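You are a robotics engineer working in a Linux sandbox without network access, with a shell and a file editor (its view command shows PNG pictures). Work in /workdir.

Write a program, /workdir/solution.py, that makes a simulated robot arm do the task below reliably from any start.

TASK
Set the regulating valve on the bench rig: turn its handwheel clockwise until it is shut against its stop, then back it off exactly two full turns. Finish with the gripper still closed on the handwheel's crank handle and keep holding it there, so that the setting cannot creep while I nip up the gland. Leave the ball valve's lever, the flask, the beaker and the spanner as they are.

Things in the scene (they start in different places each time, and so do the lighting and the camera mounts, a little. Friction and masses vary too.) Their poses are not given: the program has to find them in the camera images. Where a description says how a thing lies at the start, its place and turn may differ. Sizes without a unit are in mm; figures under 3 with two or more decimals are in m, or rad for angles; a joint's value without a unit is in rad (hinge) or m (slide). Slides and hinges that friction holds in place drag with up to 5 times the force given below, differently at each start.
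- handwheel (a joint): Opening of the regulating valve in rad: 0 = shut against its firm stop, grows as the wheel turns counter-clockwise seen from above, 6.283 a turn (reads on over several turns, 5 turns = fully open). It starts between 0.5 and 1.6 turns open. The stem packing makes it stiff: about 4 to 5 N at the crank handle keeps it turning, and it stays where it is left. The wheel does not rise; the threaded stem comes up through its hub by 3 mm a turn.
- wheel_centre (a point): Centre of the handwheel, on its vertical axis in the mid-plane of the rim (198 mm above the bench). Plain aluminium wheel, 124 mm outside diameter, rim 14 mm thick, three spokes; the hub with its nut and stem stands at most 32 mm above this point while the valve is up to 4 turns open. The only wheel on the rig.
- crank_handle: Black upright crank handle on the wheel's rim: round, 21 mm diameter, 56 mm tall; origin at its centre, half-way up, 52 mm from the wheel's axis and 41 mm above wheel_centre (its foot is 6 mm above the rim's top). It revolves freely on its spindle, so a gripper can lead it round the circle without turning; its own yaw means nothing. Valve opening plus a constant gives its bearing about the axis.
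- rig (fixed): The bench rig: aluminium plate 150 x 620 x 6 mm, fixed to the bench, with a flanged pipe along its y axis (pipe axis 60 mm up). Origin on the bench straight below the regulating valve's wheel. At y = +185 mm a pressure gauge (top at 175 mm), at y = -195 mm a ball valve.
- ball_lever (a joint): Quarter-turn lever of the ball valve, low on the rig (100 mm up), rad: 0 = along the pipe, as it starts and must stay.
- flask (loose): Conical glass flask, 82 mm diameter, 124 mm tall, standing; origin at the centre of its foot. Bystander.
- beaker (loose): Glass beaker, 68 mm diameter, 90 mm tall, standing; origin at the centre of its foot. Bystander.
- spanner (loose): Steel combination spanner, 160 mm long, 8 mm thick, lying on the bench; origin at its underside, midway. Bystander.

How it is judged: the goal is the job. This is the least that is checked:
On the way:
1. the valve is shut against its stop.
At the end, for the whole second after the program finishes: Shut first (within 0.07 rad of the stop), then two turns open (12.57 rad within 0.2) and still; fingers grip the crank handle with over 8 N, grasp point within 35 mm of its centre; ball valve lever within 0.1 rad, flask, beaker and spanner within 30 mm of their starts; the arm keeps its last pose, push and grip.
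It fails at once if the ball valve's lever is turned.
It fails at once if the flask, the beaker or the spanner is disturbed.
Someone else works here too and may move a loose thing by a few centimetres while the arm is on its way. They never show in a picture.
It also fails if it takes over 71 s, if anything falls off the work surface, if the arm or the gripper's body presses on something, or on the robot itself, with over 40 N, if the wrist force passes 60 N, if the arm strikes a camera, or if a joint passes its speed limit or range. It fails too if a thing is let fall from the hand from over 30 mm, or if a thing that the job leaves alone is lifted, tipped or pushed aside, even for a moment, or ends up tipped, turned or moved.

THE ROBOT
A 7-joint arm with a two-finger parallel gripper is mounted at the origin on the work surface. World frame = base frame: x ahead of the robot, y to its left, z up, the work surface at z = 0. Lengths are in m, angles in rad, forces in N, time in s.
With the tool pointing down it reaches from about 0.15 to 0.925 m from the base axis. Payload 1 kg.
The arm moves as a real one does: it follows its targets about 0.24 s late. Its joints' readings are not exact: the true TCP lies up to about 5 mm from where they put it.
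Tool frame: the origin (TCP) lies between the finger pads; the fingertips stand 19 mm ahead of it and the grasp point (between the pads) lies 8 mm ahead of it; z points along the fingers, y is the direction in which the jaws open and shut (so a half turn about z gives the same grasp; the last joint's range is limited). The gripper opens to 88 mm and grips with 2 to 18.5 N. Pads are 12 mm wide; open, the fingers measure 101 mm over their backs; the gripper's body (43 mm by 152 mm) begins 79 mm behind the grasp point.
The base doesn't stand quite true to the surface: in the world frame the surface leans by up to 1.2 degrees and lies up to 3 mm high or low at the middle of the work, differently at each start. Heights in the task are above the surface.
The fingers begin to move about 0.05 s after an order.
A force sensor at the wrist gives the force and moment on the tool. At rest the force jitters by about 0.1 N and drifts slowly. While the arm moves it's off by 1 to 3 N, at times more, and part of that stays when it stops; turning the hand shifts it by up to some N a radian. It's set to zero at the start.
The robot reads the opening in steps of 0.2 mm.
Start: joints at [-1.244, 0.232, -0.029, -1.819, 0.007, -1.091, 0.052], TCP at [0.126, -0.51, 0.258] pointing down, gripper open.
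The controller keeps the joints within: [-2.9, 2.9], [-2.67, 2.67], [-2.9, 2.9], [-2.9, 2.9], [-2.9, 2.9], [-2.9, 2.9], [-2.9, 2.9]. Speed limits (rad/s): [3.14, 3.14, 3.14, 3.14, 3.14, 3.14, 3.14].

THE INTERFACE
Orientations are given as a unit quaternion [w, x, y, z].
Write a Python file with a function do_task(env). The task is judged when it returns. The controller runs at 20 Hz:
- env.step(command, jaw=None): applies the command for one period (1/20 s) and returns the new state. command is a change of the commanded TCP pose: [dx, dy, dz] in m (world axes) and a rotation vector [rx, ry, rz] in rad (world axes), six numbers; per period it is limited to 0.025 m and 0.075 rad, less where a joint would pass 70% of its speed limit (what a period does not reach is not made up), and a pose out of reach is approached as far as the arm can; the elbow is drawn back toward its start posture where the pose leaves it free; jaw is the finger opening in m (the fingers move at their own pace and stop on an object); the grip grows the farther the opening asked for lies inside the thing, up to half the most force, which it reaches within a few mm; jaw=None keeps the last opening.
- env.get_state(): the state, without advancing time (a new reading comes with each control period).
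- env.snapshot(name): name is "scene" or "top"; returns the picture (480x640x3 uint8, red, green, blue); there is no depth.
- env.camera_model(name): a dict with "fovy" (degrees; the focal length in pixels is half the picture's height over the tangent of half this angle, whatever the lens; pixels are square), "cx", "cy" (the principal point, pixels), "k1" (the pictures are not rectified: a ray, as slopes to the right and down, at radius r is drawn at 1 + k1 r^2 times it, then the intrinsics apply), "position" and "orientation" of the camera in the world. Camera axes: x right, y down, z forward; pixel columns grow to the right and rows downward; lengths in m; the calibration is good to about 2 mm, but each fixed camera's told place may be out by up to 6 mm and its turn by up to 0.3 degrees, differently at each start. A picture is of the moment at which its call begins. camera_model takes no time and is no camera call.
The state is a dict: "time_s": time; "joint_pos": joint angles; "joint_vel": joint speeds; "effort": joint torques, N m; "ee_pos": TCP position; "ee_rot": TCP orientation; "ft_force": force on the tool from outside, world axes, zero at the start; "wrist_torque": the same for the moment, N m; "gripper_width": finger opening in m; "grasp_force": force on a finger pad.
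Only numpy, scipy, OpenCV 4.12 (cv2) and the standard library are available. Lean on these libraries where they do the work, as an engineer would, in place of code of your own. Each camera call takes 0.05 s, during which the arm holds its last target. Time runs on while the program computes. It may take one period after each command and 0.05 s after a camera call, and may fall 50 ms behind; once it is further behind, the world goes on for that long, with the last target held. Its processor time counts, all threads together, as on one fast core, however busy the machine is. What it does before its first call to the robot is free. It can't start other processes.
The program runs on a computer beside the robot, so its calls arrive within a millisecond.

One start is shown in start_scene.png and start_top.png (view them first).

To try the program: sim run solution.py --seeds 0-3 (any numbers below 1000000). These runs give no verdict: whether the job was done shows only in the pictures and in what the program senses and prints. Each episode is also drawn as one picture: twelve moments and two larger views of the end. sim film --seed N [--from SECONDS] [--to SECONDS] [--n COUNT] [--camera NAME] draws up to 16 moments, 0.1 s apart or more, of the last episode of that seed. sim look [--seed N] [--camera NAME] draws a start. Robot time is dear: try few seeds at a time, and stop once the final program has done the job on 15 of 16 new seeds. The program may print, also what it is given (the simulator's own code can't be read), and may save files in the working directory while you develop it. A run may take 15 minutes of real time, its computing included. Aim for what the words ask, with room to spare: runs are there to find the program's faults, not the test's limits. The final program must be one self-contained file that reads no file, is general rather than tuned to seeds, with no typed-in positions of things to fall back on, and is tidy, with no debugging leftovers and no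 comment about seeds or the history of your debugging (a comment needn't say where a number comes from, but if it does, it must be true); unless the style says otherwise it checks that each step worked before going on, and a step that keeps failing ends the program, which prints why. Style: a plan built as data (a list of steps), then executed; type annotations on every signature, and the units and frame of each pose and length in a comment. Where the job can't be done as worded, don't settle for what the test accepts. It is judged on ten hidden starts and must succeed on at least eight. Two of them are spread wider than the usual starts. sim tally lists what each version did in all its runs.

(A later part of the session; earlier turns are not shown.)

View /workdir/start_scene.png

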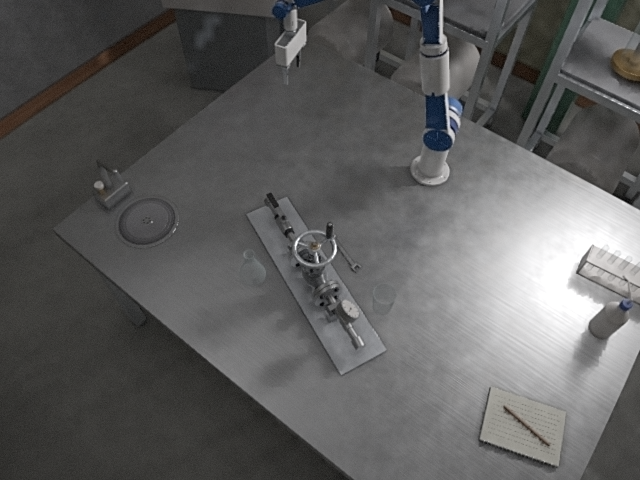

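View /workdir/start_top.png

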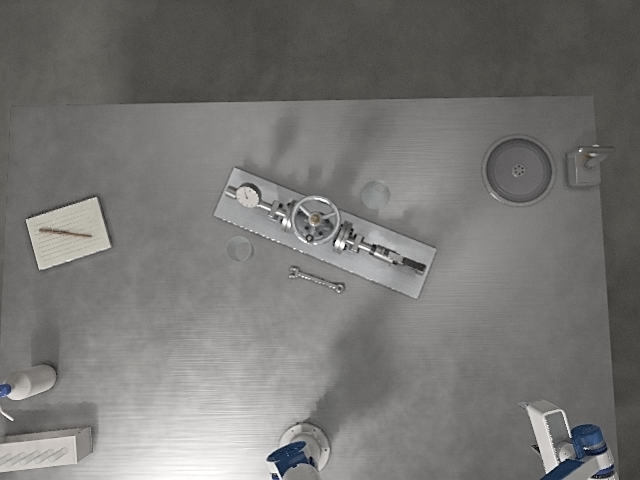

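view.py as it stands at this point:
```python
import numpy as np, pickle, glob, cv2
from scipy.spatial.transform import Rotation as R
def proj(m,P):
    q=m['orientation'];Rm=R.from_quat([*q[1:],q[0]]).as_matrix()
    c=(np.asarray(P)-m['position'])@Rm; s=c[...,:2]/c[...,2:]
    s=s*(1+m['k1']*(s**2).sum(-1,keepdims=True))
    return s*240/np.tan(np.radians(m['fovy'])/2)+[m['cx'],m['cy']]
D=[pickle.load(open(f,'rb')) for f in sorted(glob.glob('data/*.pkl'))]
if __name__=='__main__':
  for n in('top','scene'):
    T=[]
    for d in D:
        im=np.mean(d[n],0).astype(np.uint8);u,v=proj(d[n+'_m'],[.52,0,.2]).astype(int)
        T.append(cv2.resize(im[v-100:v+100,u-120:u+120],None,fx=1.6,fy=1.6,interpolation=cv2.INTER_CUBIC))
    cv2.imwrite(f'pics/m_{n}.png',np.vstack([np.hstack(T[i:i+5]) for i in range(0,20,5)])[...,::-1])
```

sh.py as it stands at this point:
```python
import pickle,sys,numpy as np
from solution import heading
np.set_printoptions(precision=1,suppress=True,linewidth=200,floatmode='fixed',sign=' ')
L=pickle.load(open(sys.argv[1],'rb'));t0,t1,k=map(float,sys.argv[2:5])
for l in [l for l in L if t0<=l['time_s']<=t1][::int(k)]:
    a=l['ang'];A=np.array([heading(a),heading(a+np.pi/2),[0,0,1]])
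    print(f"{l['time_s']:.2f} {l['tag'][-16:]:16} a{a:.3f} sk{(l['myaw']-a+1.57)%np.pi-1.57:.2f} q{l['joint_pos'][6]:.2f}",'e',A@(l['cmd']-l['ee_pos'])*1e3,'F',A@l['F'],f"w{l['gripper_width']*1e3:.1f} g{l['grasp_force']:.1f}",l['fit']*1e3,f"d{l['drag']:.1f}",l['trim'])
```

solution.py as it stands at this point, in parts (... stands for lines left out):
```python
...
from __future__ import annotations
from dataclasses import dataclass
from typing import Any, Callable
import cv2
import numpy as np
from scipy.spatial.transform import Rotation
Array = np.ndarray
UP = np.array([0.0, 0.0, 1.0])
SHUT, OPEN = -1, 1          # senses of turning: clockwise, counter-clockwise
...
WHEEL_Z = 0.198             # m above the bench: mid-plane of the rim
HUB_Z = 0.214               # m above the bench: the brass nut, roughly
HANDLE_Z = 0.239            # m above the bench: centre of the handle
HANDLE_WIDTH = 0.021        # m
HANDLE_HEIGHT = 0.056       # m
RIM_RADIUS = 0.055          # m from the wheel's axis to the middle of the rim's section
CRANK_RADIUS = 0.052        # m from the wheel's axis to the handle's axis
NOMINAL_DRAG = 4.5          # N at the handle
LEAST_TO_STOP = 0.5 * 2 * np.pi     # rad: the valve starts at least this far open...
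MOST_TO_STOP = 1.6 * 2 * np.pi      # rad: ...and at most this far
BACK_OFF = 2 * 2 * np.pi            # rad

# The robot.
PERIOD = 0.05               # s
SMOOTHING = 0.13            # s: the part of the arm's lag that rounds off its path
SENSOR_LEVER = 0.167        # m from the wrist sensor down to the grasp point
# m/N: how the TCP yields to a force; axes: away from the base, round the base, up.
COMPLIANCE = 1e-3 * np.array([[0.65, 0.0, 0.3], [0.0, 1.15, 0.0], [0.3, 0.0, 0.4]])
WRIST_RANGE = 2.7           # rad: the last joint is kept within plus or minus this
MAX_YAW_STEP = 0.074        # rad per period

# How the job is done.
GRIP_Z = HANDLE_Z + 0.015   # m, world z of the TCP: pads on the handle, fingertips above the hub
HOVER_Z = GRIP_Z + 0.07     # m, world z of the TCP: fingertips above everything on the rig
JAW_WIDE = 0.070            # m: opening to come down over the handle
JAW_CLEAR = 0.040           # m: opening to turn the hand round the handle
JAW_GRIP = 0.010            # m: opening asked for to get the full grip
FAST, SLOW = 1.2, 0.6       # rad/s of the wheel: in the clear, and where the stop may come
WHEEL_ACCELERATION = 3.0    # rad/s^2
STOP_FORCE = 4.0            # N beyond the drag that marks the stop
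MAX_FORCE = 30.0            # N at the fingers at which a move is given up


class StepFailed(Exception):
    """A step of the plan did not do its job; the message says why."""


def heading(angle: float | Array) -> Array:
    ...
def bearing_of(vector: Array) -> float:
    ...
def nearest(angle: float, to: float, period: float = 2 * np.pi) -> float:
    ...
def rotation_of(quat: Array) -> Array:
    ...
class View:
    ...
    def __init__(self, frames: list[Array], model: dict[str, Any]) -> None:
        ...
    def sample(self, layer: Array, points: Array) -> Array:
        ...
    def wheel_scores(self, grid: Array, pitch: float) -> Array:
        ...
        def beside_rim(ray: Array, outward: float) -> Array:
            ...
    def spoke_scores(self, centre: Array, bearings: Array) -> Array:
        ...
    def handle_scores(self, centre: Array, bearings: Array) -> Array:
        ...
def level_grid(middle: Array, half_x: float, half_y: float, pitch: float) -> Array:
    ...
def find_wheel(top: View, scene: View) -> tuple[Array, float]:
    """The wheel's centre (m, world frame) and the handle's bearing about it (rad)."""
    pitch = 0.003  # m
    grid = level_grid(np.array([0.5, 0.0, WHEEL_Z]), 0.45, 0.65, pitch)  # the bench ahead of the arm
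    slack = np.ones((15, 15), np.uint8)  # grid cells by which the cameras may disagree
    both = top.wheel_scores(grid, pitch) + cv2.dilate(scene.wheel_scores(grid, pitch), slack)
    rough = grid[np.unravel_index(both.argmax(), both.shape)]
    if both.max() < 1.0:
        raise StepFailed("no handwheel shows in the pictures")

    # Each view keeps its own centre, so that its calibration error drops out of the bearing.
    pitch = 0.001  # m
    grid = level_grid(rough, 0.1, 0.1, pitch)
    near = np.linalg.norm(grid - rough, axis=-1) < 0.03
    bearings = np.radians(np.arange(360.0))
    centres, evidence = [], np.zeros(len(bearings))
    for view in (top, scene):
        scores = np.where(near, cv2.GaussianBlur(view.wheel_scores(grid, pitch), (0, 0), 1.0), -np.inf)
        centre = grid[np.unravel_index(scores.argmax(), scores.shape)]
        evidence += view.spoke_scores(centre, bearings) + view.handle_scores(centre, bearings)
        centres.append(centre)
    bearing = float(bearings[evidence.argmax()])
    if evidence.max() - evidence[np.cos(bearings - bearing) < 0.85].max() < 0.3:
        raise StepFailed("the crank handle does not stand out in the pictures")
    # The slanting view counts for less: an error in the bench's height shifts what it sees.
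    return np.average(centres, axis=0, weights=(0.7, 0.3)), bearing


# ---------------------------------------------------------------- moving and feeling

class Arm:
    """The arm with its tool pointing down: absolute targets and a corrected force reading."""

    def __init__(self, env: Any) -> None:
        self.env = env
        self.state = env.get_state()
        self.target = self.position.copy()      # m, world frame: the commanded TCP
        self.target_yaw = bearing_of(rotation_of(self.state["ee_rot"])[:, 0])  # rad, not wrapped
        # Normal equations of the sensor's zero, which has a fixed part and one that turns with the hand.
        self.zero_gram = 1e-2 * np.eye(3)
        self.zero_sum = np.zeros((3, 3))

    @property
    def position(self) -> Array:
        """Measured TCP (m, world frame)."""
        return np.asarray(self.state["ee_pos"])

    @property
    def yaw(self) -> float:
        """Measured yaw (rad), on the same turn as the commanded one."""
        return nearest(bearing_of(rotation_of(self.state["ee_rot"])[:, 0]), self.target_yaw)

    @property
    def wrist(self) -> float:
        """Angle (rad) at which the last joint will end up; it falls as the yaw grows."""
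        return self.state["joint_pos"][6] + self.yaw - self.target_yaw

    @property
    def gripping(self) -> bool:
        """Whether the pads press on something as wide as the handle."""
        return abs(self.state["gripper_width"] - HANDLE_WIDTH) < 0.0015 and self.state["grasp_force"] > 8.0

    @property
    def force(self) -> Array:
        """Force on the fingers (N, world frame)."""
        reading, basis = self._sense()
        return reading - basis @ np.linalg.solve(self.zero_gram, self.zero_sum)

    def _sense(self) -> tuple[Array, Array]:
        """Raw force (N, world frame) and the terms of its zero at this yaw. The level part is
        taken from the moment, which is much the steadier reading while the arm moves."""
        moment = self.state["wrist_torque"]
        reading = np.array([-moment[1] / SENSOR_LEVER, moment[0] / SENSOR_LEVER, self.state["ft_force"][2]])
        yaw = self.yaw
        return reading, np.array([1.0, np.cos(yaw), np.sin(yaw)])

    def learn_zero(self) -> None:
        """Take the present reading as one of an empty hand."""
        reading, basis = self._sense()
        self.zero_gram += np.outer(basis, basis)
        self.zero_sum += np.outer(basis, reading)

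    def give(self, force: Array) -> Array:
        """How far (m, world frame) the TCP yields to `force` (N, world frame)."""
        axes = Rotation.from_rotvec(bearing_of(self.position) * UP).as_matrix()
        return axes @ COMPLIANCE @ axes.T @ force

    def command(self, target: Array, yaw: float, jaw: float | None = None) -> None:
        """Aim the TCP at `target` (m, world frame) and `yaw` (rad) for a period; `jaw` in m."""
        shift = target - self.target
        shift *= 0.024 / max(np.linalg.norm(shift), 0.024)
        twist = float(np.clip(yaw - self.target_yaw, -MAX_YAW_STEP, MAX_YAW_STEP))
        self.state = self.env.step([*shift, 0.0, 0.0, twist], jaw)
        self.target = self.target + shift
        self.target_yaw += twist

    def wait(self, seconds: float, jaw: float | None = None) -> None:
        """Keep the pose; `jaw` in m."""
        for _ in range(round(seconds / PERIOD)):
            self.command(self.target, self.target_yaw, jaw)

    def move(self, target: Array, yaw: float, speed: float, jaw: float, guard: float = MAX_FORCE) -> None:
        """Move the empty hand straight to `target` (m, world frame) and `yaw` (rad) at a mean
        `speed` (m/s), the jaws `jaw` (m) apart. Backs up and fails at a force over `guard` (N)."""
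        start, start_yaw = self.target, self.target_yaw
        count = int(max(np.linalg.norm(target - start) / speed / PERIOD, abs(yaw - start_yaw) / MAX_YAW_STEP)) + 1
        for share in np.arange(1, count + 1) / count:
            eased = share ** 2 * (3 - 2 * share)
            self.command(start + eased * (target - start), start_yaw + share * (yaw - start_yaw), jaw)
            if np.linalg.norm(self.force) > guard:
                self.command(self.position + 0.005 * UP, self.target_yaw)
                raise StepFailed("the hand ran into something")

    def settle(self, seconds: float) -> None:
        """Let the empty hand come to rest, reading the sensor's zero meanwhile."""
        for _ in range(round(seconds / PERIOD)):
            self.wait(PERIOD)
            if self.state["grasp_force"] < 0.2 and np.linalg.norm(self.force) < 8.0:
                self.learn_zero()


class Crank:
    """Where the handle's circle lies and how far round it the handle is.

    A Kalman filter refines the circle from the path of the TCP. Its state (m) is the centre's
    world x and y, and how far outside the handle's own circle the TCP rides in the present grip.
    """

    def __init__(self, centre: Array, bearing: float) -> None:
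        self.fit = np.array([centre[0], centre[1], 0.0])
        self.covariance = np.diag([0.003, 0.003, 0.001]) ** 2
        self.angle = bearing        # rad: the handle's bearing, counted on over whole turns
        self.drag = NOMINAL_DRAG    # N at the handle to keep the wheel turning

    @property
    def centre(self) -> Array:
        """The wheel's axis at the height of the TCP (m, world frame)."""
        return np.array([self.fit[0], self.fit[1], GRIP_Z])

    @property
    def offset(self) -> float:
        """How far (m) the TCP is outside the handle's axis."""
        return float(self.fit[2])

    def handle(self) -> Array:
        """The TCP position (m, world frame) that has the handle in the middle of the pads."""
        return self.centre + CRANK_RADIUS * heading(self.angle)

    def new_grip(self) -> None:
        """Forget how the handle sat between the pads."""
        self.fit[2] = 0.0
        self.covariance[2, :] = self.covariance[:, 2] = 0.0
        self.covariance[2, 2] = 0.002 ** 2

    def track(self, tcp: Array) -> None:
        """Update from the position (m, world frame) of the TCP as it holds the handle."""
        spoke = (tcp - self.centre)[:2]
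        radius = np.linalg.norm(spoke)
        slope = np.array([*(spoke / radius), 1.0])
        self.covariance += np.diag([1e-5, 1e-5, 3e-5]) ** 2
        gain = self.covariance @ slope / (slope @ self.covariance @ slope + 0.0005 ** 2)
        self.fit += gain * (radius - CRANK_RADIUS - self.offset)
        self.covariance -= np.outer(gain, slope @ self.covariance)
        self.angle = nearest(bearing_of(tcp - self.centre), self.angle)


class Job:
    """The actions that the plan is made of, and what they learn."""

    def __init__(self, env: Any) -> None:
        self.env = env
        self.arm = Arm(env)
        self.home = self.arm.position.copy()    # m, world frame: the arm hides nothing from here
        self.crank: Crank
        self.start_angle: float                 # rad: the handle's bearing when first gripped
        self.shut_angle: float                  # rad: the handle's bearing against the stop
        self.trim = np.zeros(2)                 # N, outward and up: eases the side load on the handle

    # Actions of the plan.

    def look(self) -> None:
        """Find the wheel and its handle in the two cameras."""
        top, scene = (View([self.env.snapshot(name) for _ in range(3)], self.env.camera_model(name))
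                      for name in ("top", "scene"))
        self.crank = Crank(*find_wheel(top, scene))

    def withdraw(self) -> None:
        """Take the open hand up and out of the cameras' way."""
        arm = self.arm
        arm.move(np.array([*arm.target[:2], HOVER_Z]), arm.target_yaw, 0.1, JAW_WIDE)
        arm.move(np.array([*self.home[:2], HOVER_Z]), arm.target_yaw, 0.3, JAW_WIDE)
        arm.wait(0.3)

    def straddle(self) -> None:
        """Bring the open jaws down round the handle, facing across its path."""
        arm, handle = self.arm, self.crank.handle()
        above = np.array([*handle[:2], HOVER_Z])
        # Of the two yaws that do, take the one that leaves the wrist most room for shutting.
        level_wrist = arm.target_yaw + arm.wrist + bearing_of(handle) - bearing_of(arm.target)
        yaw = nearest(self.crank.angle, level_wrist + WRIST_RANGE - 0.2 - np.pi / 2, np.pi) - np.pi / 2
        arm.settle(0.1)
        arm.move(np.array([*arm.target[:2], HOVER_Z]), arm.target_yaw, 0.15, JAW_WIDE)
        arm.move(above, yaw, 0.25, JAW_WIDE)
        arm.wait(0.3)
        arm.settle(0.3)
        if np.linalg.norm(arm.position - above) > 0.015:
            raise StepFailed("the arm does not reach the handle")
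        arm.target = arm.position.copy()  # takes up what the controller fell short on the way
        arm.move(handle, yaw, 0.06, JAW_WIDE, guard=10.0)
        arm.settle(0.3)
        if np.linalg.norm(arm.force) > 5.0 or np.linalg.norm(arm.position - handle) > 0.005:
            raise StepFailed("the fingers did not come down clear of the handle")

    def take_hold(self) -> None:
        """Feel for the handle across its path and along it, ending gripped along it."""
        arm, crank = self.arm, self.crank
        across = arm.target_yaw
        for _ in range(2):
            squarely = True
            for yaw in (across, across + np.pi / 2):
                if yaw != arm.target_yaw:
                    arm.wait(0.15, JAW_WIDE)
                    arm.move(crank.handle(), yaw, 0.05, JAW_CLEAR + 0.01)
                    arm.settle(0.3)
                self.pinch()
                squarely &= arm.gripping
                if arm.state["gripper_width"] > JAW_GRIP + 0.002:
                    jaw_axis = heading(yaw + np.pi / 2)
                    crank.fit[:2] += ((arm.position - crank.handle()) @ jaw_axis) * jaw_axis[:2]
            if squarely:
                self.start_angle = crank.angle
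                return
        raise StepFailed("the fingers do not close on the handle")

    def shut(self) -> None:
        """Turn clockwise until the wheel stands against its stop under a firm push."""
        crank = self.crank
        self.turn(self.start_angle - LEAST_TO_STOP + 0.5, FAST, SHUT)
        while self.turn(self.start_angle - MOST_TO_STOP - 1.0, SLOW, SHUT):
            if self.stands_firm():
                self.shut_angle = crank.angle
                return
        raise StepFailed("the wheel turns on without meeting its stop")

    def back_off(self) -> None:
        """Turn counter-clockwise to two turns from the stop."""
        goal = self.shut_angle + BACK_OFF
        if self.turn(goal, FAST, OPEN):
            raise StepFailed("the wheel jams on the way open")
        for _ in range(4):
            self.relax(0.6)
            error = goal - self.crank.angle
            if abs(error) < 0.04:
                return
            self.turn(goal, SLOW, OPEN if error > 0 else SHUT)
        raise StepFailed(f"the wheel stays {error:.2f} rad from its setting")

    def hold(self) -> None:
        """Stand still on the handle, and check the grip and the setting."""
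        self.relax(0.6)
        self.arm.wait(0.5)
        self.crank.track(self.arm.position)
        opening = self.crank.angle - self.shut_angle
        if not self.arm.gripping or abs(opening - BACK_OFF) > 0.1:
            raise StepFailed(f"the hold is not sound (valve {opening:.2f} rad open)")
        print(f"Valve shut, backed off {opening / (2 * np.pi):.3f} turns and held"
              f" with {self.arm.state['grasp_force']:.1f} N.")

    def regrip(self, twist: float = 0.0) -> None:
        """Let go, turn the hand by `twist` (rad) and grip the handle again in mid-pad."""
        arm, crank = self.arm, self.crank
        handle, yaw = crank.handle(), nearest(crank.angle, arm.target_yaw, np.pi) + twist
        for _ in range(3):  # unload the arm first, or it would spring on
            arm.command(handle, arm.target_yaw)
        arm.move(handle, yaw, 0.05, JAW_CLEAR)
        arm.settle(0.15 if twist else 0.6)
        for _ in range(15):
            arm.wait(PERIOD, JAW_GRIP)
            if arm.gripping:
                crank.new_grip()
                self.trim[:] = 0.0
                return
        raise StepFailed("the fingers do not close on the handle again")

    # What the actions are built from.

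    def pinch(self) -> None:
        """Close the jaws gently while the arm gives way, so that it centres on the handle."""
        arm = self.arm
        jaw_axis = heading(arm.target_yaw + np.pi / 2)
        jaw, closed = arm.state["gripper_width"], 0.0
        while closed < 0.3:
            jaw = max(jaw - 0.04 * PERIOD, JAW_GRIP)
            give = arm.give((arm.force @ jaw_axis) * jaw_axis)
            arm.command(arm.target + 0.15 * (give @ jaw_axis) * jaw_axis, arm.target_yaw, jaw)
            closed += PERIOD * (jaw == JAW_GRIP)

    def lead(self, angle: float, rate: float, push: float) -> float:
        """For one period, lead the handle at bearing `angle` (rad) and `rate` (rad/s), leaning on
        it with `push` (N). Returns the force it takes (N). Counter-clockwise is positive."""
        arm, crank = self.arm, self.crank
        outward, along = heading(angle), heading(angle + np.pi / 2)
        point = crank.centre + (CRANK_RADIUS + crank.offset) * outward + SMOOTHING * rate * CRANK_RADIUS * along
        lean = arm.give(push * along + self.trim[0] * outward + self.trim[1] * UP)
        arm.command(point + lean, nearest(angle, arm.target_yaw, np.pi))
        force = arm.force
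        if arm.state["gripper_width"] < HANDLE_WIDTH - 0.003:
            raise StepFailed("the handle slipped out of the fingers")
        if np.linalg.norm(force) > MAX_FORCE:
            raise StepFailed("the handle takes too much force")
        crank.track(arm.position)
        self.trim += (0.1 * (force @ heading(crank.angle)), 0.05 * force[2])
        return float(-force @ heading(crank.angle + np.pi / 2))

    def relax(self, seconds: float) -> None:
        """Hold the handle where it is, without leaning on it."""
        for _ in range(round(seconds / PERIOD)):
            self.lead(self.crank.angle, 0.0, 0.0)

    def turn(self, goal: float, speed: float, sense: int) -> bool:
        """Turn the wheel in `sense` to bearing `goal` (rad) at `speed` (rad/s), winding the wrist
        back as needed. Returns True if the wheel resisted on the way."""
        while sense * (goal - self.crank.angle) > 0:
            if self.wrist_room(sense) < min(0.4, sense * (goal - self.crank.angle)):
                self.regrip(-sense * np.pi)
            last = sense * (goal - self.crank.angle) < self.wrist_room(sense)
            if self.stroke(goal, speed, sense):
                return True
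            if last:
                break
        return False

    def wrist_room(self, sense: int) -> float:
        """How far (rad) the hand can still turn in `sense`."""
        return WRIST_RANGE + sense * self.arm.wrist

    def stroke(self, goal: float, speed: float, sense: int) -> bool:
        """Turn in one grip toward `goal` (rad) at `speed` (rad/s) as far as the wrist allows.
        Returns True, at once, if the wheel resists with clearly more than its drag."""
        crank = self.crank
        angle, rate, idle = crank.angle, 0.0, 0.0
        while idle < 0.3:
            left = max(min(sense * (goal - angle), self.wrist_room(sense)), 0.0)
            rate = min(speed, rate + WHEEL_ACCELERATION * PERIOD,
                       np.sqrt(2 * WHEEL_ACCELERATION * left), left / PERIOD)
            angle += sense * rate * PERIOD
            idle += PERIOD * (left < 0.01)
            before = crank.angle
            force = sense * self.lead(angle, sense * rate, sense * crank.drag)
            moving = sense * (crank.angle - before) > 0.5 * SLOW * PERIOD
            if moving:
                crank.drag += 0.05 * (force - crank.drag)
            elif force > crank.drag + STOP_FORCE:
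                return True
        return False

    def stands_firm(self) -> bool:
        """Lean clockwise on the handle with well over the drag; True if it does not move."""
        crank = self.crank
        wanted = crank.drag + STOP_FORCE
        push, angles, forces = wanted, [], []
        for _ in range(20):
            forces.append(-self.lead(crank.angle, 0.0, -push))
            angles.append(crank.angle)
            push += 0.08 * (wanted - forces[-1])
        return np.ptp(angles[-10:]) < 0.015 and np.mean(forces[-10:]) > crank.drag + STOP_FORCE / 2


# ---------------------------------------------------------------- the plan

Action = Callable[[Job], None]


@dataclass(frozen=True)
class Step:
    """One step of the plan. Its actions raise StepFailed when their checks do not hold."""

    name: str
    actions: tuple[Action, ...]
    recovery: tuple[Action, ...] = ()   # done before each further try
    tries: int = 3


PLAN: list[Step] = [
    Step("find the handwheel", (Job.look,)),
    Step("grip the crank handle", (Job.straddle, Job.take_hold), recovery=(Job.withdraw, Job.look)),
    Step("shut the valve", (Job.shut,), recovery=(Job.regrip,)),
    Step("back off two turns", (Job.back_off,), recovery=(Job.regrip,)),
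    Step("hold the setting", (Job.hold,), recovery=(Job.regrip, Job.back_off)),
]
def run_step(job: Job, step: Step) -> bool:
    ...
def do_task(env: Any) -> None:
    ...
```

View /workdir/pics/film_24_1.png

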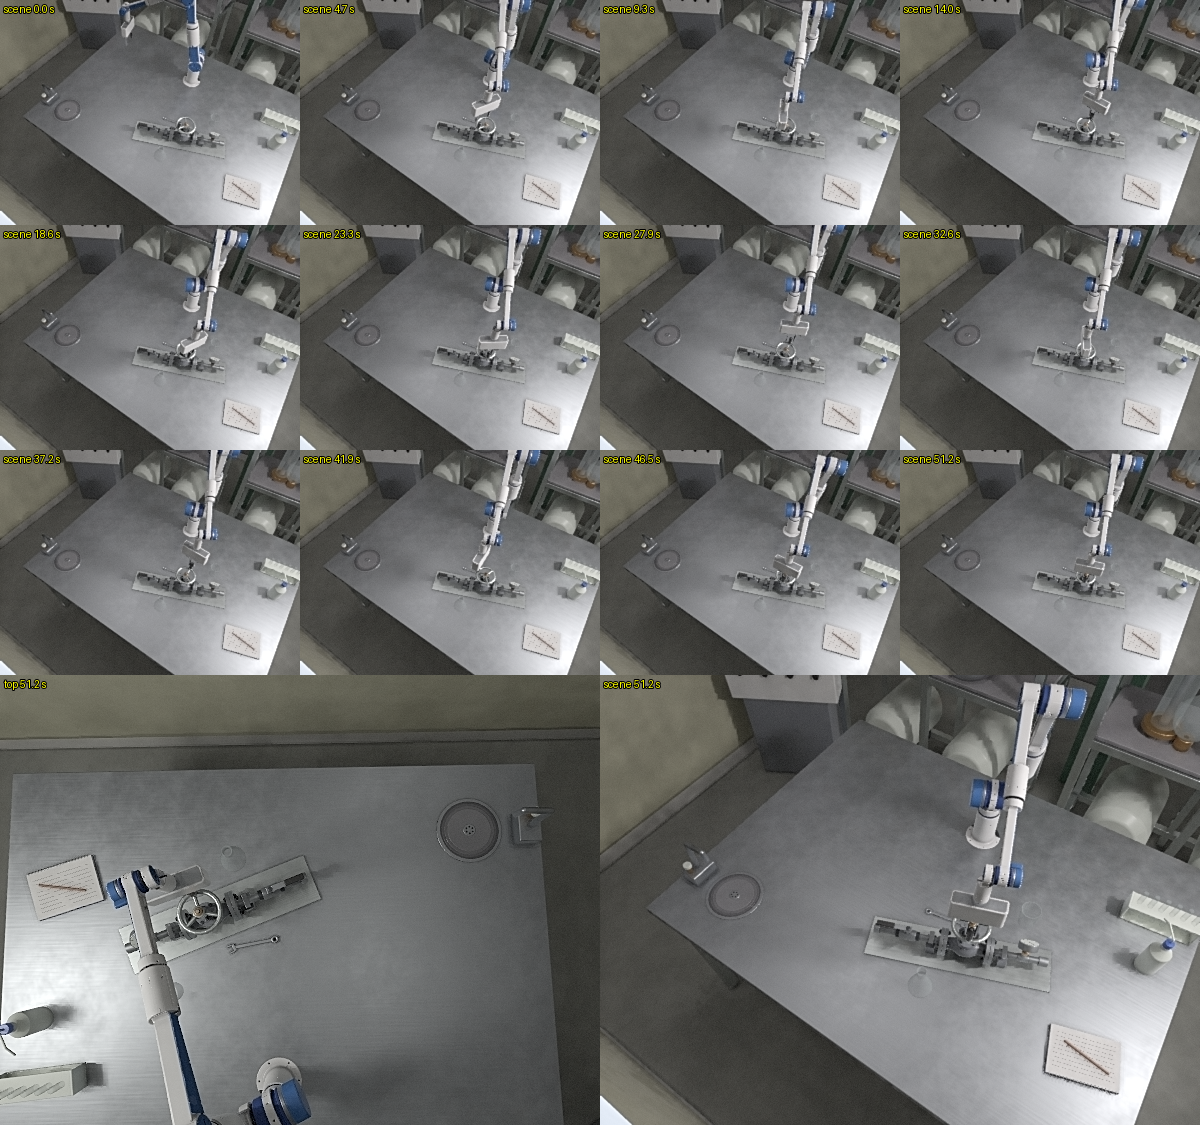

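```bash
cd /workdir; python3 - <<'E'
s=open('solution.py').read()
a=s.index('    def back_off');b=s.index('    # What the actions are built')
s=s[:a]+'''    def back_off(self) -> None:
        """Turn counter-clockwise to two turns from the stop."""
        crank, goal = self.crank, self.shut_angle + BACK_OFF
        if self.turn(goal, FAST, OPEN if goal > crank.angle else SHUT):
            raise StepFailed("the wheel jams on the way open")
        for _ in range(30):  # the last millimetres
            error = goal - crank.angle
            if abs(error) < 0.01:
                break
            self.lead(goal, 0.0, crank.drag * np.clip(error / 0.06, -1, 1))
        if abs(goal - crank.angle) > 0.06:
            raise StepFailed(f"the wheel stays {goal - crank.angle:.2f} rad short of its setting")

    def hold(self) -> None:
        """Stand still on the handle; check the grip, the setting, and that nothing creeps."""
        arm, crank = self.arm, self.crank
        arm.wait(0.3)
        before = arm.position.copy()
        arm.wait(0.5)
        crank.track(arm.position)
        opening = crank.angle - self.shut_angle
        if not arm.gripping or abs(opening - BACK_OFF) > 0.1:
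            raise StepFailed(f"the grip or the setting ({opening:.2f} rad) is off")
        if np.linalg.norm(arm.position - before) > 0.001 or abs(arm.force @ heading(crank.angle + np.pi / 2)) > 2.0:
            raise StepFailed("the arm still leans on the handle")
        print(f"Valve shut, backed off {opening / (2 * np.pi):.3f} turns and held"
              f" with {arm.state['grasp_force']:.1f} N.")

    def regrip(self, twist: float = 0.0) -> None:
        """Let go, turn the hand by `twist` (rad) and take a fresh grip, mid-pad and unstrained."""
        arm, crank = self.arm, self.crank
        for _ in range(3):  # unload the arm first, or it would spring on
            arm.command(crank.handle(), arm.target_yaw)
            if arm.gripping:
                crank.track(arm.position)
        arm.move(crank.handle(), nearest(crank.angle, arm.target_yaw, np.pi) + twist, 0.05, JAW_CLEAR)
        arm.settle(0.15 if twist else 1.0)
        for _ in range(15):
            arm.wait(PERIOD, JAW_GRIP)
            if arm.gripping:
                crank.new_grip()
                self.trim[:] = 0.0
                return
        raise StepFailed("the fingers do not close on the handle again")

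'''+s[b:]
a=s.index('    def relax');b=s.index('    def turn')
s=s[:a]+s[b:]
s=s.replace('''        self.trim += (0.1 * (force @ heading(crank.angle)), 0.05 * force[2])
''','''        if rate:  # at a standstill the trim would hunt
            self.trim += (0.1 * (force @ heading(crank.angle)), 0.05 * force[2])
''')
s=s.replace("while idle < 0.3:","while idle < 0.15:")
s=s.replace('''(Job.hold,), recovery=(Job.regrip, Job.back_off)),''','''(Job.regrip, Job.hold), recovery=(Job.back_off,)),''')
open('solution.py','w').write(s)
E
cat solution.py dbg.txt > t.py; sim run t.py --seeds 2-5
```

```text
seed 2: ran (54.93 s, 0.12 s of it while the program computed)
  peaks (forces smoothed over 0.04 s; joint_speed as a share of its limit): {'wrist_N': 12.34, 'joint_speed': 0.46}
  printed:
    Valve shut, backed off 2.001 turns and held with 9.2 N.
    0.41787 vis err [4.1 5.3] c [ 0.454 -0.102] drag 4.6 turns 1.15 Fr max 6.1 Fz 6.7 off 0.7 w 0.020640000000000002 0.020812 q7 2.70 Fend [-0.  -0.7 -0.1] tgrip 10.2 firm 1
seed 3: ran (40.95 s, 0.1 s of it while the program computed)
  peaks (forces smoothed over 0.04 s; joint_speed as a share of its limit): {'wrist_N': 16.42, 'joint_speed': 0.46}
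  printed:
    Valve shut, backed off 2.003 turns and held with 9.2 N.
    0.40940 vis err [ 2.2 -0.1] c [ 0.452 -0.2  ] drag 4.5 turns 0.64 Fr max 6.8 Fz 8.2 off 0.4 w 0.020640000000000002 0.020812 q7 2.69 Fend [-0.3 -0.9 -0. ] tgrip 9.5 firm 1
seed 4: ran (56.33 s, 0.12 s of it while the program computed)
  peaks (forces smoothed over 0.04 s; joint_speed as a share of its limit): {'wrist_N': 10.86, 'joint_speed': 0.45}
  printed:
    Valve shut, backed off 1.996 turns and held with 9.2 N.
    0.42763 vis err [-6.2 -1. ] c [0.624 0.054] drag 4.6 turns 1.16 Fr max 5.7 Fz 7.1 off 0.8 w 0.020812 0.020812 q7 2.69 Fend [-0.6 -0.8  0.4] tgrip 11.1 firm 1
seed 5: ran (43.13 s, 0.12 s of it while the program computed)
  peaks (forces smoothed over 0.04 s; joint_speed as a share of its limit): {'wrist_N': 12.78, 'joint_speed': 0.46}
  printed:
    Valve shut, backed off 1.999 turns and held with 9.2 N.
    0.42152 vis err [-2.1  1.5] c [0.485 0.101] drag 4.8 turns 0.60 Fr max 6.8 Fz 5.2 off 1.3 w 0.020812 0.020812 q7 2.69 Fend [-0.5 -0.9  0.7] tgrip 10.6 firm 1
seed 2 drawn, picture: /workdir/pics/film_28_2.png
seed 3 drawn, picture: /workdir/pics/film_28_3.png
seed 4 drawn, picture: /workdir/pics/film_28_4.png
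seed 5 drawn, picture: /workdir/pics/film_28_5.png
4 run
```

```bash
cd /workdir; cat > pk.py <<'E'
import pickle,sys,numpy as np
from solution import heading
for f in sys.argv[1:]:
    L=pickle.load(open(f,'rb'));S=[l for l in L if l['grasp_force']>5]
    F=np.array([[l['F']@heading(l['ang']),l['F']@heading(l['ang']+np.pi/2),l['F'][2]] for l in S])
    print(f,[(round(F[i,k],1),round(S[i]['time_s'],2),S[i]['tag'][:22]) for k in range(3) for i in [abs(F[:,k]).argmax()]])
E
python3 pk.py logs/0.4{1787,0940,2763,2152}.pkl | sed 's/np.float64//g'
cat > endv.py <<'E'
import pickle,sys,cv2,numpy as np
from view import proj
T=[]
for f in sys.argv[1:]:
    L=pickle.load(open(f,'rb'));p=pickle.load(open(f.replace('logs/','logs/p_').replace('pkl','pic'),'rb'))
    u,v=proj(p['scene_m'],[*L[-1]['fit'][:2],.21]).astype(int)
    T.append(cv2.resize(p['end']['scene'][v-60:v+60,u-60:u+60],None,fx=4,fy=4,interpolation=cv2.INTER_CUBIC))
while len(T)%4:T.append(T[0]*0)
cv2.imwrite('pics/end.png',np.vstack([np.hstack(T[i:i+4]) for i in range(0,len(T),4)])[...,::-1])
E
python3 endv.py logs/0.4{1787,0940,2763,2152}.pkl; python3 sh.py logs/0.40940.pkl 14.5 21 2
```

View /workdir/pics/end.png

```text
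logs/0.41787.pkl [((-11.6), 6.83, 'take_hold/pinch'), ((12.5), 26.62, 'shut/stands_firm/lead'), ((6.7), 6.83, 'take_hold/pinch')]
logs/0.40940.pkl [((6.8), 29.2, 'back_off/turn/stroke'), ((15.1), 14.75, 'shut/stands_firm/lead'), ((8.2), 14.8, 'shut/stands_firm/lead')]
logs/0.42763.pkl [((-5.7), 19.07, 'shut/turn/stroke'), ((11.0), 27.77, 'shut/stands_firm/lead'), ((-7.1), 19.12, 'shut/turn/stroke')]
logs/0.42152.pkl [((-6.8), 25.52, 'back_off/turn/stroke'), ((12.7), 17.93, 'shut/stands_firm/lead'), ((-5.2), 25.52, 'back_off/turn/stroke')]
14.50 shut/turn/stroke a0.249 sk0.07 q2.47 e [ -3.5 -12.0  -0.1] F [-1.3  4.9  1.8] w20.8 g9.2 [ 451.7 -199.7   -0.2] d4.5 [-3.4  3.9]
14.60 shut/turn/stroke a0.192 sk0.07 q2.52 e [ -3.7 -13.8  -0.1] F [-2.7  9.4  4.7] w20.8 g9.3 [ 451.7 -199.7   -0.2] d4.6 [-3.7  4.1]
14.70 stands_firm/lead a0.189 sk0.02 q2.57 e [ -4.0 -10.0   0.7] F [-3.9 13.4  7.2] w20.8 g9.3 [ 451.7 -199.7   -0.2] d4.6 [-4.0  4.3]
14.80 stands_firm/lead a0.187 sk0.01 q2.58 e [-3.8 -9.1  0.6] F [-3.4 14.7  8.2] w20.8 g9.3 [ 451.7 -199.7   -0.2] d4.6 [-4.0  4.3]
14.90 stands_firm/lead a0.188 sk0.01 q2.58 e [-3.6 -8.1  0.4] F [-4.1 14.5  6.4] w20.8 g9.3 [ 451.7 -199.7   -0.2] d4.6 [-4.0  4.3]
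15.00 stands_firm/lead a0.188 sk0.01 q2.59 e [-3.3 -7.2  0.3] F [-3.0 12.8  5.4] w20.8 g9.3 [ 451.7 -199.7   -0.1] d4.6 [-4.0  4.3]
15.10 stands_firm/lead a0.189 sk0.01 q2.59 e [-3.2 -6.6  0.2] F [-2.8 11.7  5.3] w20.8 g9.3 [ 451.7 -199.7   -0.1] d4.6 [-4.0  4.3]
15.20 stands_firm/lead a0.190 sk0.01 q2.59 e [-3.1 -6.1  0.1] F [-2.6 10.7  4.8] w20.8 g9.3 [ 451.7 -199.7   -0.1] d4.6 [-4.0  4.3]
15.30 stands_firm/lead a0.191 sk0.01 q2.59 e [-3.0 -5.8  0.1] F [-2.4  9.9  4.7] w20.8 g9.2 [ 451.7 -199.7   -0.1] d4.6 [-4.0  4.3]
15.40 stands_firm/lead a0.191 sk0.01 q2.59 e [-2.9 -5.6  0.0] F [-2.2  9.3  4.4] w20.8 g9.2 [ 451.7 -199.7   -0.1] d4.6 [-4.0  4.3]
15.50 stands_firm/lead a0.191 sk0.00 q2.60 e [-2.9 -5.5  0.0] F [-2.2  8.9  4.3] w20.8 g9.2 [ 451.7 -199.7   -0.1] d4.6 [-4.0  4.3]
15.60 stands_firm/lead a0.192 sk0.00 q2.60 e [-2.9 -5.4 -0.0] F [-2.1  8.7  4.0] w20.8 g9.2 [ 451.7 -199.7   -0.1] d4.6 [-4.0  4.3]
15.70 _off/turn/stroke a0.192 sk0.00 q2.60 e [-1.3  6.0 -1.3] F [-2.3  7.2  4.3] w20.8 g9.2 [ 451.7 -199.7   -0.1] d4.6 [-4.2  4.5]
15.80 _off/turn/stroke a0.195 sk0.01 q2.60 e [-2.1 10.0 -1.3] F [-0.8  0.6  1.9] w20.6 g9.3 [ 451.7 -199.7   -0.1] d4.6 [-4.6  4.9]
15.90 _off/turn/stroke a0.200 sk0.02 q2.59 e [-3.4 14.8 -1.3] F [ 2.6 -4.4 -0.9] w20.6 g9.3 [ 451.7 -199.7   -0.1] d4.6 [-4.6  5.0]
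16.00 _off/turn/stroke a0.261 sk0.01 q2.55 e [-4.4 17.2 -1.2] F [ 2.4 -4.3 -0.3] w20.6 g9.3 [ 451.7 -199.7   -0.1] d4.6 [-4.1  5.0]
16.10 _off/turn/stroke a0.368 sk-0.02 q2.49 e [-4.6 17.1 -1.2] F [ 2.4 -4.4 -0.9] w20.6 g9.3 [ 451.7 -199.7   -0.2] d4.6 [-3.7  4.9]
16.20 _off/turn/stroke a0.491 sk-0.05 q2.40 e [-4.6 16.7 -1.1] F [ 2.0 -4.4 -0.3] w20.6 g9.3 [ 451.7 -199.7   -0.2] d4.6 [-3.3  4.9]
16.30 _off/turn/stroke a0.615 sk-0.06 q2.31 e [-4.6 16.5 -1.0] F [ 1.8 -4.6  0.3] w20.6 g9.2 [ 451.7 -199.7   -0.2] d4.6 [-2.9  4.9]
16.40 _off/turn/stroke a0.735 sk-0.07 q2.20 e [-4.7 16.5 -0.9] F [ 1.6 -4.7 -0.6] w20.6 g9.2 [ 451.7 -199.7   -0.2] d4.6 [-2.7  4.8]
16.50 _off/turn/stroke a0.855 sk-0.07 q2.09 e [-4.9 16.5 -0.9] F [ 1.5 -4.8 -0.9] w20.6 g9.2 [ 451.7 -199.7   -0.2] d4.6 [-2.4  4.8]
16.60 _off/turn/stroke a0.974 sk-0.07 q1.98 e [-5.1 16.6 -0.8] F [ 1.5 -4.8 -1.3] w20.6 g9.2 [ 451.7 -199.7   -0.2] d4.6 [-2.2  4.6]
16.70 _off/turn/stroke a1.093 sk-0.07 q1.87 e [-5.3 16.7 -0.8] F [ 1.4 -4.9 -0.6] w20.6 g9.2 [ 451.7 -199.7   -0.2] d4.6 [-1.9  4.5]
16.80 _off/turn/stroke a1.213 sk-0.07 q1.75 e [-5.5 17.0 -0.7] F [ 1.5 -5.0 -2.5] w20.6 g9.2 [ 451.7 -199.7   -0.2] d4.7 [-1.7  4.4]
16.90 _off/turn/stroke a1.332 sk-0.07 q1.63 e [-5.7 17.3 -0.6] F [ 1.6 -5.1 -2.0] w20.6 g9.2 [ 451.7 -199.7   -0.2] d4.7 [-1.5  4.2]
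17.00 _off/turn/stroke a1.451 sk-0.07 q1.51 e [-5.8 17.6 -0.5] F [ 1.7 -5.1 -1.6] w20.6 g9.2 [ 451.7 -199.7   -0.2] d4.8 [-1.2  4.0]
17.10 _off/turn/stroke a1.571 sk-0.06 q1.38 e [-5.8 18.0 -0.4] F [ 1.8 -5.2 -1.4] w20.8 g9.3 [ 451.7 -199.7   -0.2] d4.8 [-0.9  3.9]
17.20 _off/turn/stroke a1.691 sk-0.06 q1.26 e [-5.8 18.4 -0.4] F [ 2.1 -5.3 -1.7] w20.8 g9.3 [ 451.7 -199.7   -0.2] d4.9 [-0.6  3.7]
17.30 _off/turn/stroke a1.812 sk-0.06 q1.13 e [-5.6 18.8 -0.3] F [ 2.5 -5.4 -1.9] w20.8 g9.3 [ 451.7 -199.7   -0.2] d4.9 [-0.2  3.5]
17.40 _off/turn/stroke a1.933 sk-0.07 q1.00 e [-5.3 19.2 -0.2] F [ 2.5 -5.4 -1.8] w20.8 g9.3 [ 451.7 -199.7   -0.2] d5.0 [ 0.2  3.3]
17.50 _off/turn/stroke a2.054 sk-0.06 q0.87 e [-5.1 19.7 -0.1] F [ 1.9 -5.3 -1.4] w20.8 g9.3 [ 451.7 -199.7   -0.2] d5.0 [ 0.6  3.2]
17.60 _off/turn/stroke a2.167 sk-0.06 q0.74 e [-5.0 20.7 -0.0] F [ 1.3 -5.5 -0.9] w20.8 g9.3 [ 451.7 -199.7   -0.2] d5.1 [ 0.9  3.1]
17.70 _off/turn/stroke a2.281 sk-0.05 q0.60 e [-4.9 21.1  0.2] F [ 2.0 -5.6  0.3] w20.8 g9.3 [ 451.7 -199.7   -0.2] d5.1 [ 1.1  3.0]
17.80 _off/turn/stroke a2.403 sk-0.05 q0.47 e [-4.4 21.4  0.4] F [ 2.4 -5.6  1.1] w20.8 g9.3 [ 451.7 -199.7   -0.2] d5.2 [ 1.5  3.0]
17.90 _off/turn/stroke a2.529 sk-0.06 q0.34 e [-3.7 21.4  0.6] F [ 2.8 -5.5  0.5] w20.8 g9.3 [ 451.7 -199.7   -0.2] d5.2 [ 1.9  3.1]
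18.00 _off/turn/stroke a2.659 sk-0.07 q0.20 e [-2.9 21.4  0.8] F [ 1.8 -5.5 -0.0] w20.8 g9.3 [ 451.7 -199.7   -0.2] d5.3 [ 2.4  3.2]
18.10 _off/turn/stroke a2.788 sk-0.08 q0.07 e [-2.3 21.4  1.0] F [-2.2 -5.6 -2.2] w20.8 g9.3 [ 451.7 -199.7   -0.2] d5.3 [ 2.5  3.1]
18.20 _off/turn/stroke a2.909 sk-0.08 q-0.07 e [-2.2 21.3  1.3] F [-1.8 -5.5 -2.2] w20.8 g9.2 [ 451.7 -199.7   -0.2] d5.3 [ 1.9  2.8]
18.30 _off/turn/stroke a3.031 sk-0.08 q-0.20 e [-2.0 21.0  1.6] F [-2.0 -5.4 -2.3] w20.6 g9.2 [ 451.7 -199.8   -0.2] d5.3 [ 1.5  2.6]
18.40 _off/turn/stroke a3.151 sk-0.08 q-0.34 e [-2.0 20.7  1.9] F [-2.1 -5.2 -2.7] w20.6 g9.2 [ 451.7 -199.8   -0.2] d5.3 [ 1.0  2.3]
18.50 _off/turn/stroke a3.271 sk-0.08 q-0.47 e [-2.1 20.0  2.1] F [-2.6 -5.1 -2.5] w20.6 g9.2 [ 451.7 -199.8   -0.2] d5.3 [ 0.5  2.1]
18.60 _off/turn/stroke a3.397 sk-0.09 q-0.60 e [-2.4 19.2  2.3] F [-2.9 -4.8 -3.1] w20.6 g9.2 [ 451.7 -199.8   -0.2] d5.2 [-0.1  1.8]
18.70 _off/turn/stroke a3.515 sk-0.09 q-0.72 e [-2.9 18.8  2.4] F [-1.9 -4.5 -3.2] w20.6 g9.2 [ 451.7 -199.8   -0.2] d5.2 [-0.7  1.5]
18.80 _off/turn/stroke a3.631 sk-0.08 q-0.85 e [-3.5 18.5  2.3] F [-0.9 -4.3 -2.1] w20.6 g9.3 [ 451.7 -199.8   -0.2] d5.1 [-1.1  1.2]
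18.90 _off/turn/stroke a3.747 sk-0.08 q-0.97 e [-3.9 18.3  2.3] F [ 0.0 -4.1 -1.6] w20.6 g9.3 [ 451.7 -199.8   -0.2] d5.0 [-1.2  1.0]
19.00 _off/turn/stroke a3.864 sk-0.08 q-1.09 e [-4.2 18.2  2.2] F [ 0.8 -3.9 -1.2] w20.6 g9.3 [ 451.7 -199.7   -0.2] d4.9 [-1.3  0.8]
19.10 _off/turn/stroke a3.983 sk-0.08 q-1.21 e [-4.3 18.1  2.0] F [ 1.3 -3.7 -1.4] w20.8 g9.3 [ 451.7 -199.7   -0.2] d4.8 [-1.1  0.7]
19.20 _off/turn/stroke a4.102 sk-0.08 q-1.33 e [-4.4 18.1  1.9] F [ 1.6 -3.8 -1.5] w20.8 g9.3 [ 451.7 -199.7   -0.2] d4.7 [-0.9  0.6]
19.30 _off/turn/stroke a4.221 sk-0.08 q-1.44 e [-4.3 18.2  1.7] F [ 1.7 -3.8 -0.8] w20.8 g9.3 [ 451.7 -199.7   -0.2] d4.6 [-0.6  0.5]
19.40 _off/turn/stroke a4.341 sk-0.08 q-1.56 e [-4.2 18.3  1.6] F [ 1.7 -3.8 -1.1] w20.8 g9.3 [ 451.7 -199.7   -0.3] d4.6 [-0.3  0.4]
19.50 _off/turn/stroke a4.461 sk-0.08 q-1.67 e [-4.1 18.4  1.4] F [ 1.7 -3.8 -1.0] w20.8 g9.3 [ 451.7 -199.7   -0.3] d4.5 [-0.0  0.3]
19.60 _off/turn/stroke a4.582 sk-0.08 q-1.78 e [-4.0 18.4  1.3] F [ 1.5 -3.8 -0.2] w20.8 g9.3 [ 451.7 -199.7   -0.3] d4.4 [ 0.2  0.2]
19.70 _off/turn/stroke a4.703 sk-0.08 q-1.89 e [-3.8 18.6  1.1] F [ 1.3 -3.8 -0.1] w20.8 g9.3 [ 451.7 -199.7   -0.3] d4.4 [ 0.5  0.2]
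19.80 _off/turn/stroke a4.823 sk-0.09 q-2.00 e [-3.7 18.7  1.0] F [ 1.1 -3.8  0.3] w20.8 g9.3 [ 451.7 -199.7   -0.3] d4.3 [ 0.7  0.2]
19.90 _off/turn/stroke a4.945 sk-0.09 q-2.11 e [-3.6 18.8  0.9] F [ 1.0 -3.8  0.3] w20.8 g9.3 [ 451.7 -199.7   -0.3] d4.3 [ 0.9  0.2]
20.00 _off/turn/stroke a5.066 sk-0.09 q-2.22 e [-3.4 18.9  0.7] F [ 0.8 -3.8  0.6] w20.8 g9.3 [ 451.7 -199.7   -0.3] d4.2 [ 1.0  0.2]
20.10 _off/turn/stroke a5.188 sk-0.09 q-2.33 e [-2.5 16.4  0.5] F [ 0.7 -3.9 -0.6] w20.8 g9.3 [ 451.7 -199.7   -0.3] d4.2 [ 1.1  0.3]
20.20 _off/turn/stroke a5.306 sk-0.10 q-2.43 e [-1.4 12.8  0.4] F [ 0.5 -3.6 -0.4] w20.8 g9.3 [ 451.7 -199.7   -0.3] d4.2 [ 1.2  0.2]
20.30 _off/turn/stroke a5.405 sk-0.10 q-2.52 e [-0.4  9.1  0.3] F [ 0.4 -3.5 -0.4] w20.8 g9.3 [ 451.7 -199.7   -0.2] d4.1 [ 1.3  0.2]
20.40 _off/turn/stroke a5.470 sk-0.09 q-2.59 e [ 0.2  5.0  0.2] F [ 0.2 -3.4 -0.1] w20.8 g9.3 [ 451.7 -199.7   -0.2] d4.1 [ 1.3  0.2]
20.50 _off/turn/stroke a5.503 sk-0.07 q-2.63 e [ 0.4  4.0  0.2] F [ 0.3 -3.4  0.2] w20.8 g9.3 [ 451.7 -199.7   -0.2] d4.0 [ 1.4  0.2]
20.60 _off/turn/regrip a5.508 sk-0.04 q-2.66 e [ 0.2 -0.0 -0.7] F [ 0.2 -3.3  0.3] w20.8 g9.3 [ 451.7 -199.7   -0.2] d4.0 [ 1.4  0.2]
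20.70 _off/turn/regrip a5.508 sk-0.03 q-2.68 e [ 0.2 -0.2 -0.6] F [ 0.0 -3.5  0.9] w20.8 g9.3 [ 451.7 -199.7   -0.2] d4.0 [ 1.4  0.2]
20.80 _off/turn/regrip a5.508 sk-0.04 q-2.67 e [ 0.5 -3.3 -0.3] F [ 0.0  0.1 -0.7] w32.3 g0.0 [ 451.7 -199.7   -0.2] d4.0 [ 1.4  0.2]
20.90 _off/turn/regrip a5.508 sk-0.10 q-2.61 e [ 0.8 -3.8  0.0] F [ 0.0  0.0 -0.2] w39.0 g0.0 [ 451.7 -199.7   -0.2] d4.0 [ 1.4  0.2]
21.00 _off/turn/regrip a5.508 sk-0.21 q-2.50 e [ 0.8 -3.5  0.1] F [ 0.0  0.1 -0.2] w39.9 g0.0 [ 451.7 -199.7   -0.2] d4.0 [ 1.4  0.2]
```

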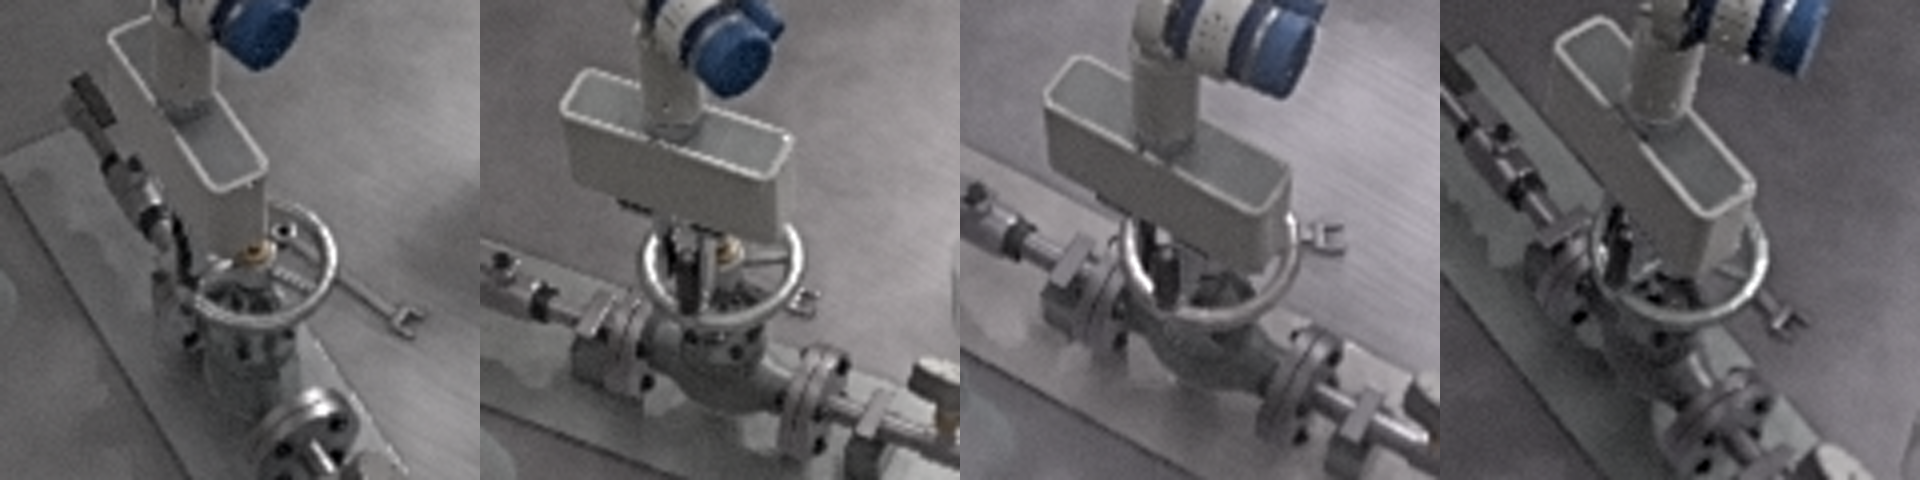

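```bash
cd /workdir; python3 - <<'E'
s=open('solution.py').read()
def rep(a,b):
    global s
    assert s.count(a)==1,a
    s=s.replace(a,b)
rep('''NOMINAL_DRAG = 4.5          # N at the handle
LEAST_TO_STOP = 0.5 * 2 * np.pi     # rad: the valve starts at least this far open...
MOST_TO_STOP = 1.6 * 2 * np.pi      # rad: ...and at most this far
BACK_OFF = 2 * 2 * np.pi            # rad
''','''TURN = 2 * np.pi            # rad
LEAST_OPENING = 0.5 * TURN  # rad: the valve starts at least this far open
FULL_TRAVEL = 5 * TURN      # rad
BACK_OFF = 2 * TURN         # rad
''')
rep("self.drag = NOMINAL_DRAG    # N at the handle to keep the wheel turning","self.drag = 0.0             # N at the handle to keep the wheel turning, once felt")
rep("LEAST_TO_STOP + 0.5","LEAST_OPENING + 0.5")
rep("self.start_angle - MOST_TO_STOP - 1.0","self.start_angle - FULL_TRAVEL")
rep('''MAX_FORCE =''','''MAX_PUSH = 17.5             # N: a finger pushing much harder is forced open
MAX_FORCE =''')
rep('''JAW_GRIP = 0.010            # m: opening asked for to get the full grip
''','''JAW_GRIP = 0.010            # m: opening asked for to get the full grip
JAW_TOLERANCE = 0.0015      # m by which a sound grip may differ from the handle's width
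''')
rep('''        return abs(self.state["gripper_width"] - HANDLE_WIDTH) < 0.0015 and self.state["grasp_force"] > 8.0''',
'''        return abs(self.opening - HANDLE_WIDTH) < JAW_TOLERANCE and self.state["grasp_force"] > 8.0''')
s=s.replace('arm.state["gripper_width"]','arm.opening')
rep('''    @property
    def gripping''','''    @property
    def opening(self) -> float:
        """Measured gap (m) between the pads."""
        return self.state["gripper_width"]

    @property
    def gripping''')
rep("if arm.opening < HANDLE_WIDTH - 0.003:","if arm.opening < HANDLE_WIDTH - JAW_TOLERANCE:")
rep('''        crank.track(arm.position)
        if rate:''','''        if arm.opening < HANDLE_WIDTH + JAW_TOLERANCE:  # forced jaws move without the handle
            crank.track(arm.position)
        if rate:''')
rep('''    def handle(self) -> Array:''','''    @property
    def firm_push(self) -> float:
        """Force (N) at the handle that only the stop withstands."""
        return min(self.drag + STOP_FORCE, MAX_PUSH)

    def handle(self) -> Array:''')
rep("elif force > crank.drag + STOP_FORCE:","elif force > crank.firm_push:")
rep('''        wanted = crank.drag + STOP_FORCE
        push, angles, forces = wanted, [], []''','''        push, angles, forces = crank.firm_push, [], []''')
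rep("(wanted - forces[-1])","(crank.firm_push - forces[-1])")
rep("> crank.drag + STOP_FORCE / 2","> (crank.drag + crank.firm_push) / 2")
rep('''    def shut(self)''','''    def feel_drag(self) -> None:
        """Lean clockwise ever harder until the wheel gives, so its drag is not taken for the stop."""
        crank = self.crank
        crank.track(self.arm.position)
        start = crank.angle
        for push in np.arange(3.0, 1.5 * MAX_PUSH, 0.4):  # N
            force = -self.lead(crank.angle, 0.0, -push)
            if start - crank.angle > 0.04:
                crank.drag = force
                return
        self.lead(crank.angle, 0.0, 0.0)
        raise StepFailed("the wheel is too stiff for the fingers")

    def shut(self)''')
rep('''    Step("shut the valve"''','''    Step("feel the wheel's drag", (Job.feel_drag,), recovery=(Job.regrip,)),
    Step("shut the valve"''')
rep("opening / (2 * np.pi)","opening / TURN")
open('solution.py','w').write(s)
E
cat solution.py dbg.txt > t.py
# fault injection: 12 mm vision error, a mid-stroke loss of grip, and (b) a wrong first bearing
cat t.py - > fa.py <<'E'
_fw=find_wheel
def find_wheel(a,b):
    c,be=_fw(a,b);return c+0.011*heading(be+np.pi/2)+0.008*heading(be),be+0.06
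_ld=Job.lead;N=[0]
def lead(self,a,r,p):
    N[0]+=1
    if 60<=N[0]<75: self.crank.fit[2]+=0.002;self.trim[:]=0
    if N[0]>=60 and self.arm.opening<0.0195: N[0]=999
    return _ld(self,a,r,p)
Job.lead=lead
E
cat t.py - > fb.py <<'E'
_fw=find_wheel;N=[0]
def find_wheel(a,b):
    c,be=_fw(a,b);N[0]+=1;return c,be+(2.1 if N[0]==1 else 0)
E
sim run fa.py --seeds 3; sim run fb.py --seeds 5
```

```text
seed 3: ran (48.75 s, 0.1 s of it while the program computed)
  peaks (forces smoothed over 0.04 s; joint_speed as a share of its limit): {'wrist_N': 19.18, 'joint_speed': 0.46}
  printed:
    Try 1 to hold the setting failed: the arm still leans on the handle.
    Valve shut, backed off 2.001 turns and held with 9.3 N.
    0.40940 vis err [  9.6 -10.7] c [ 0.45  -0.201] drag 4.8 turns 0.64 Fr max 16.1 Fz 15.5 off 18.5 w 0.020640000000000002 0.020812 q7 2.70 Fend [ 0.4 -0.7 -0.2] tgrip 16.1 firm 1
seed 3 drawn, picture: /workdir/pics/film_29_3.png
1 run
seed 5: ran (31.47 s, 0.32 s of it while the program computed)
  peaks (forces smoothed over 0.04 s; joint_speed as a share of its limit): {'wrist_N': 0.63, 'joint_speed': 0.66}
  printed:
    Try 1 to grip the crank handle failed: the fingers do not close on the handle.
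    Try 2 to grip the crank handle failed: the arm does not reach the handle.
    Try 3 to grip the crank handle failed: the arm does not reach the handle.
    Stopped: could not grip the crank handle.
seed 5 drawn, picture: /workdir/pics/film_30_5.png
1 run
```

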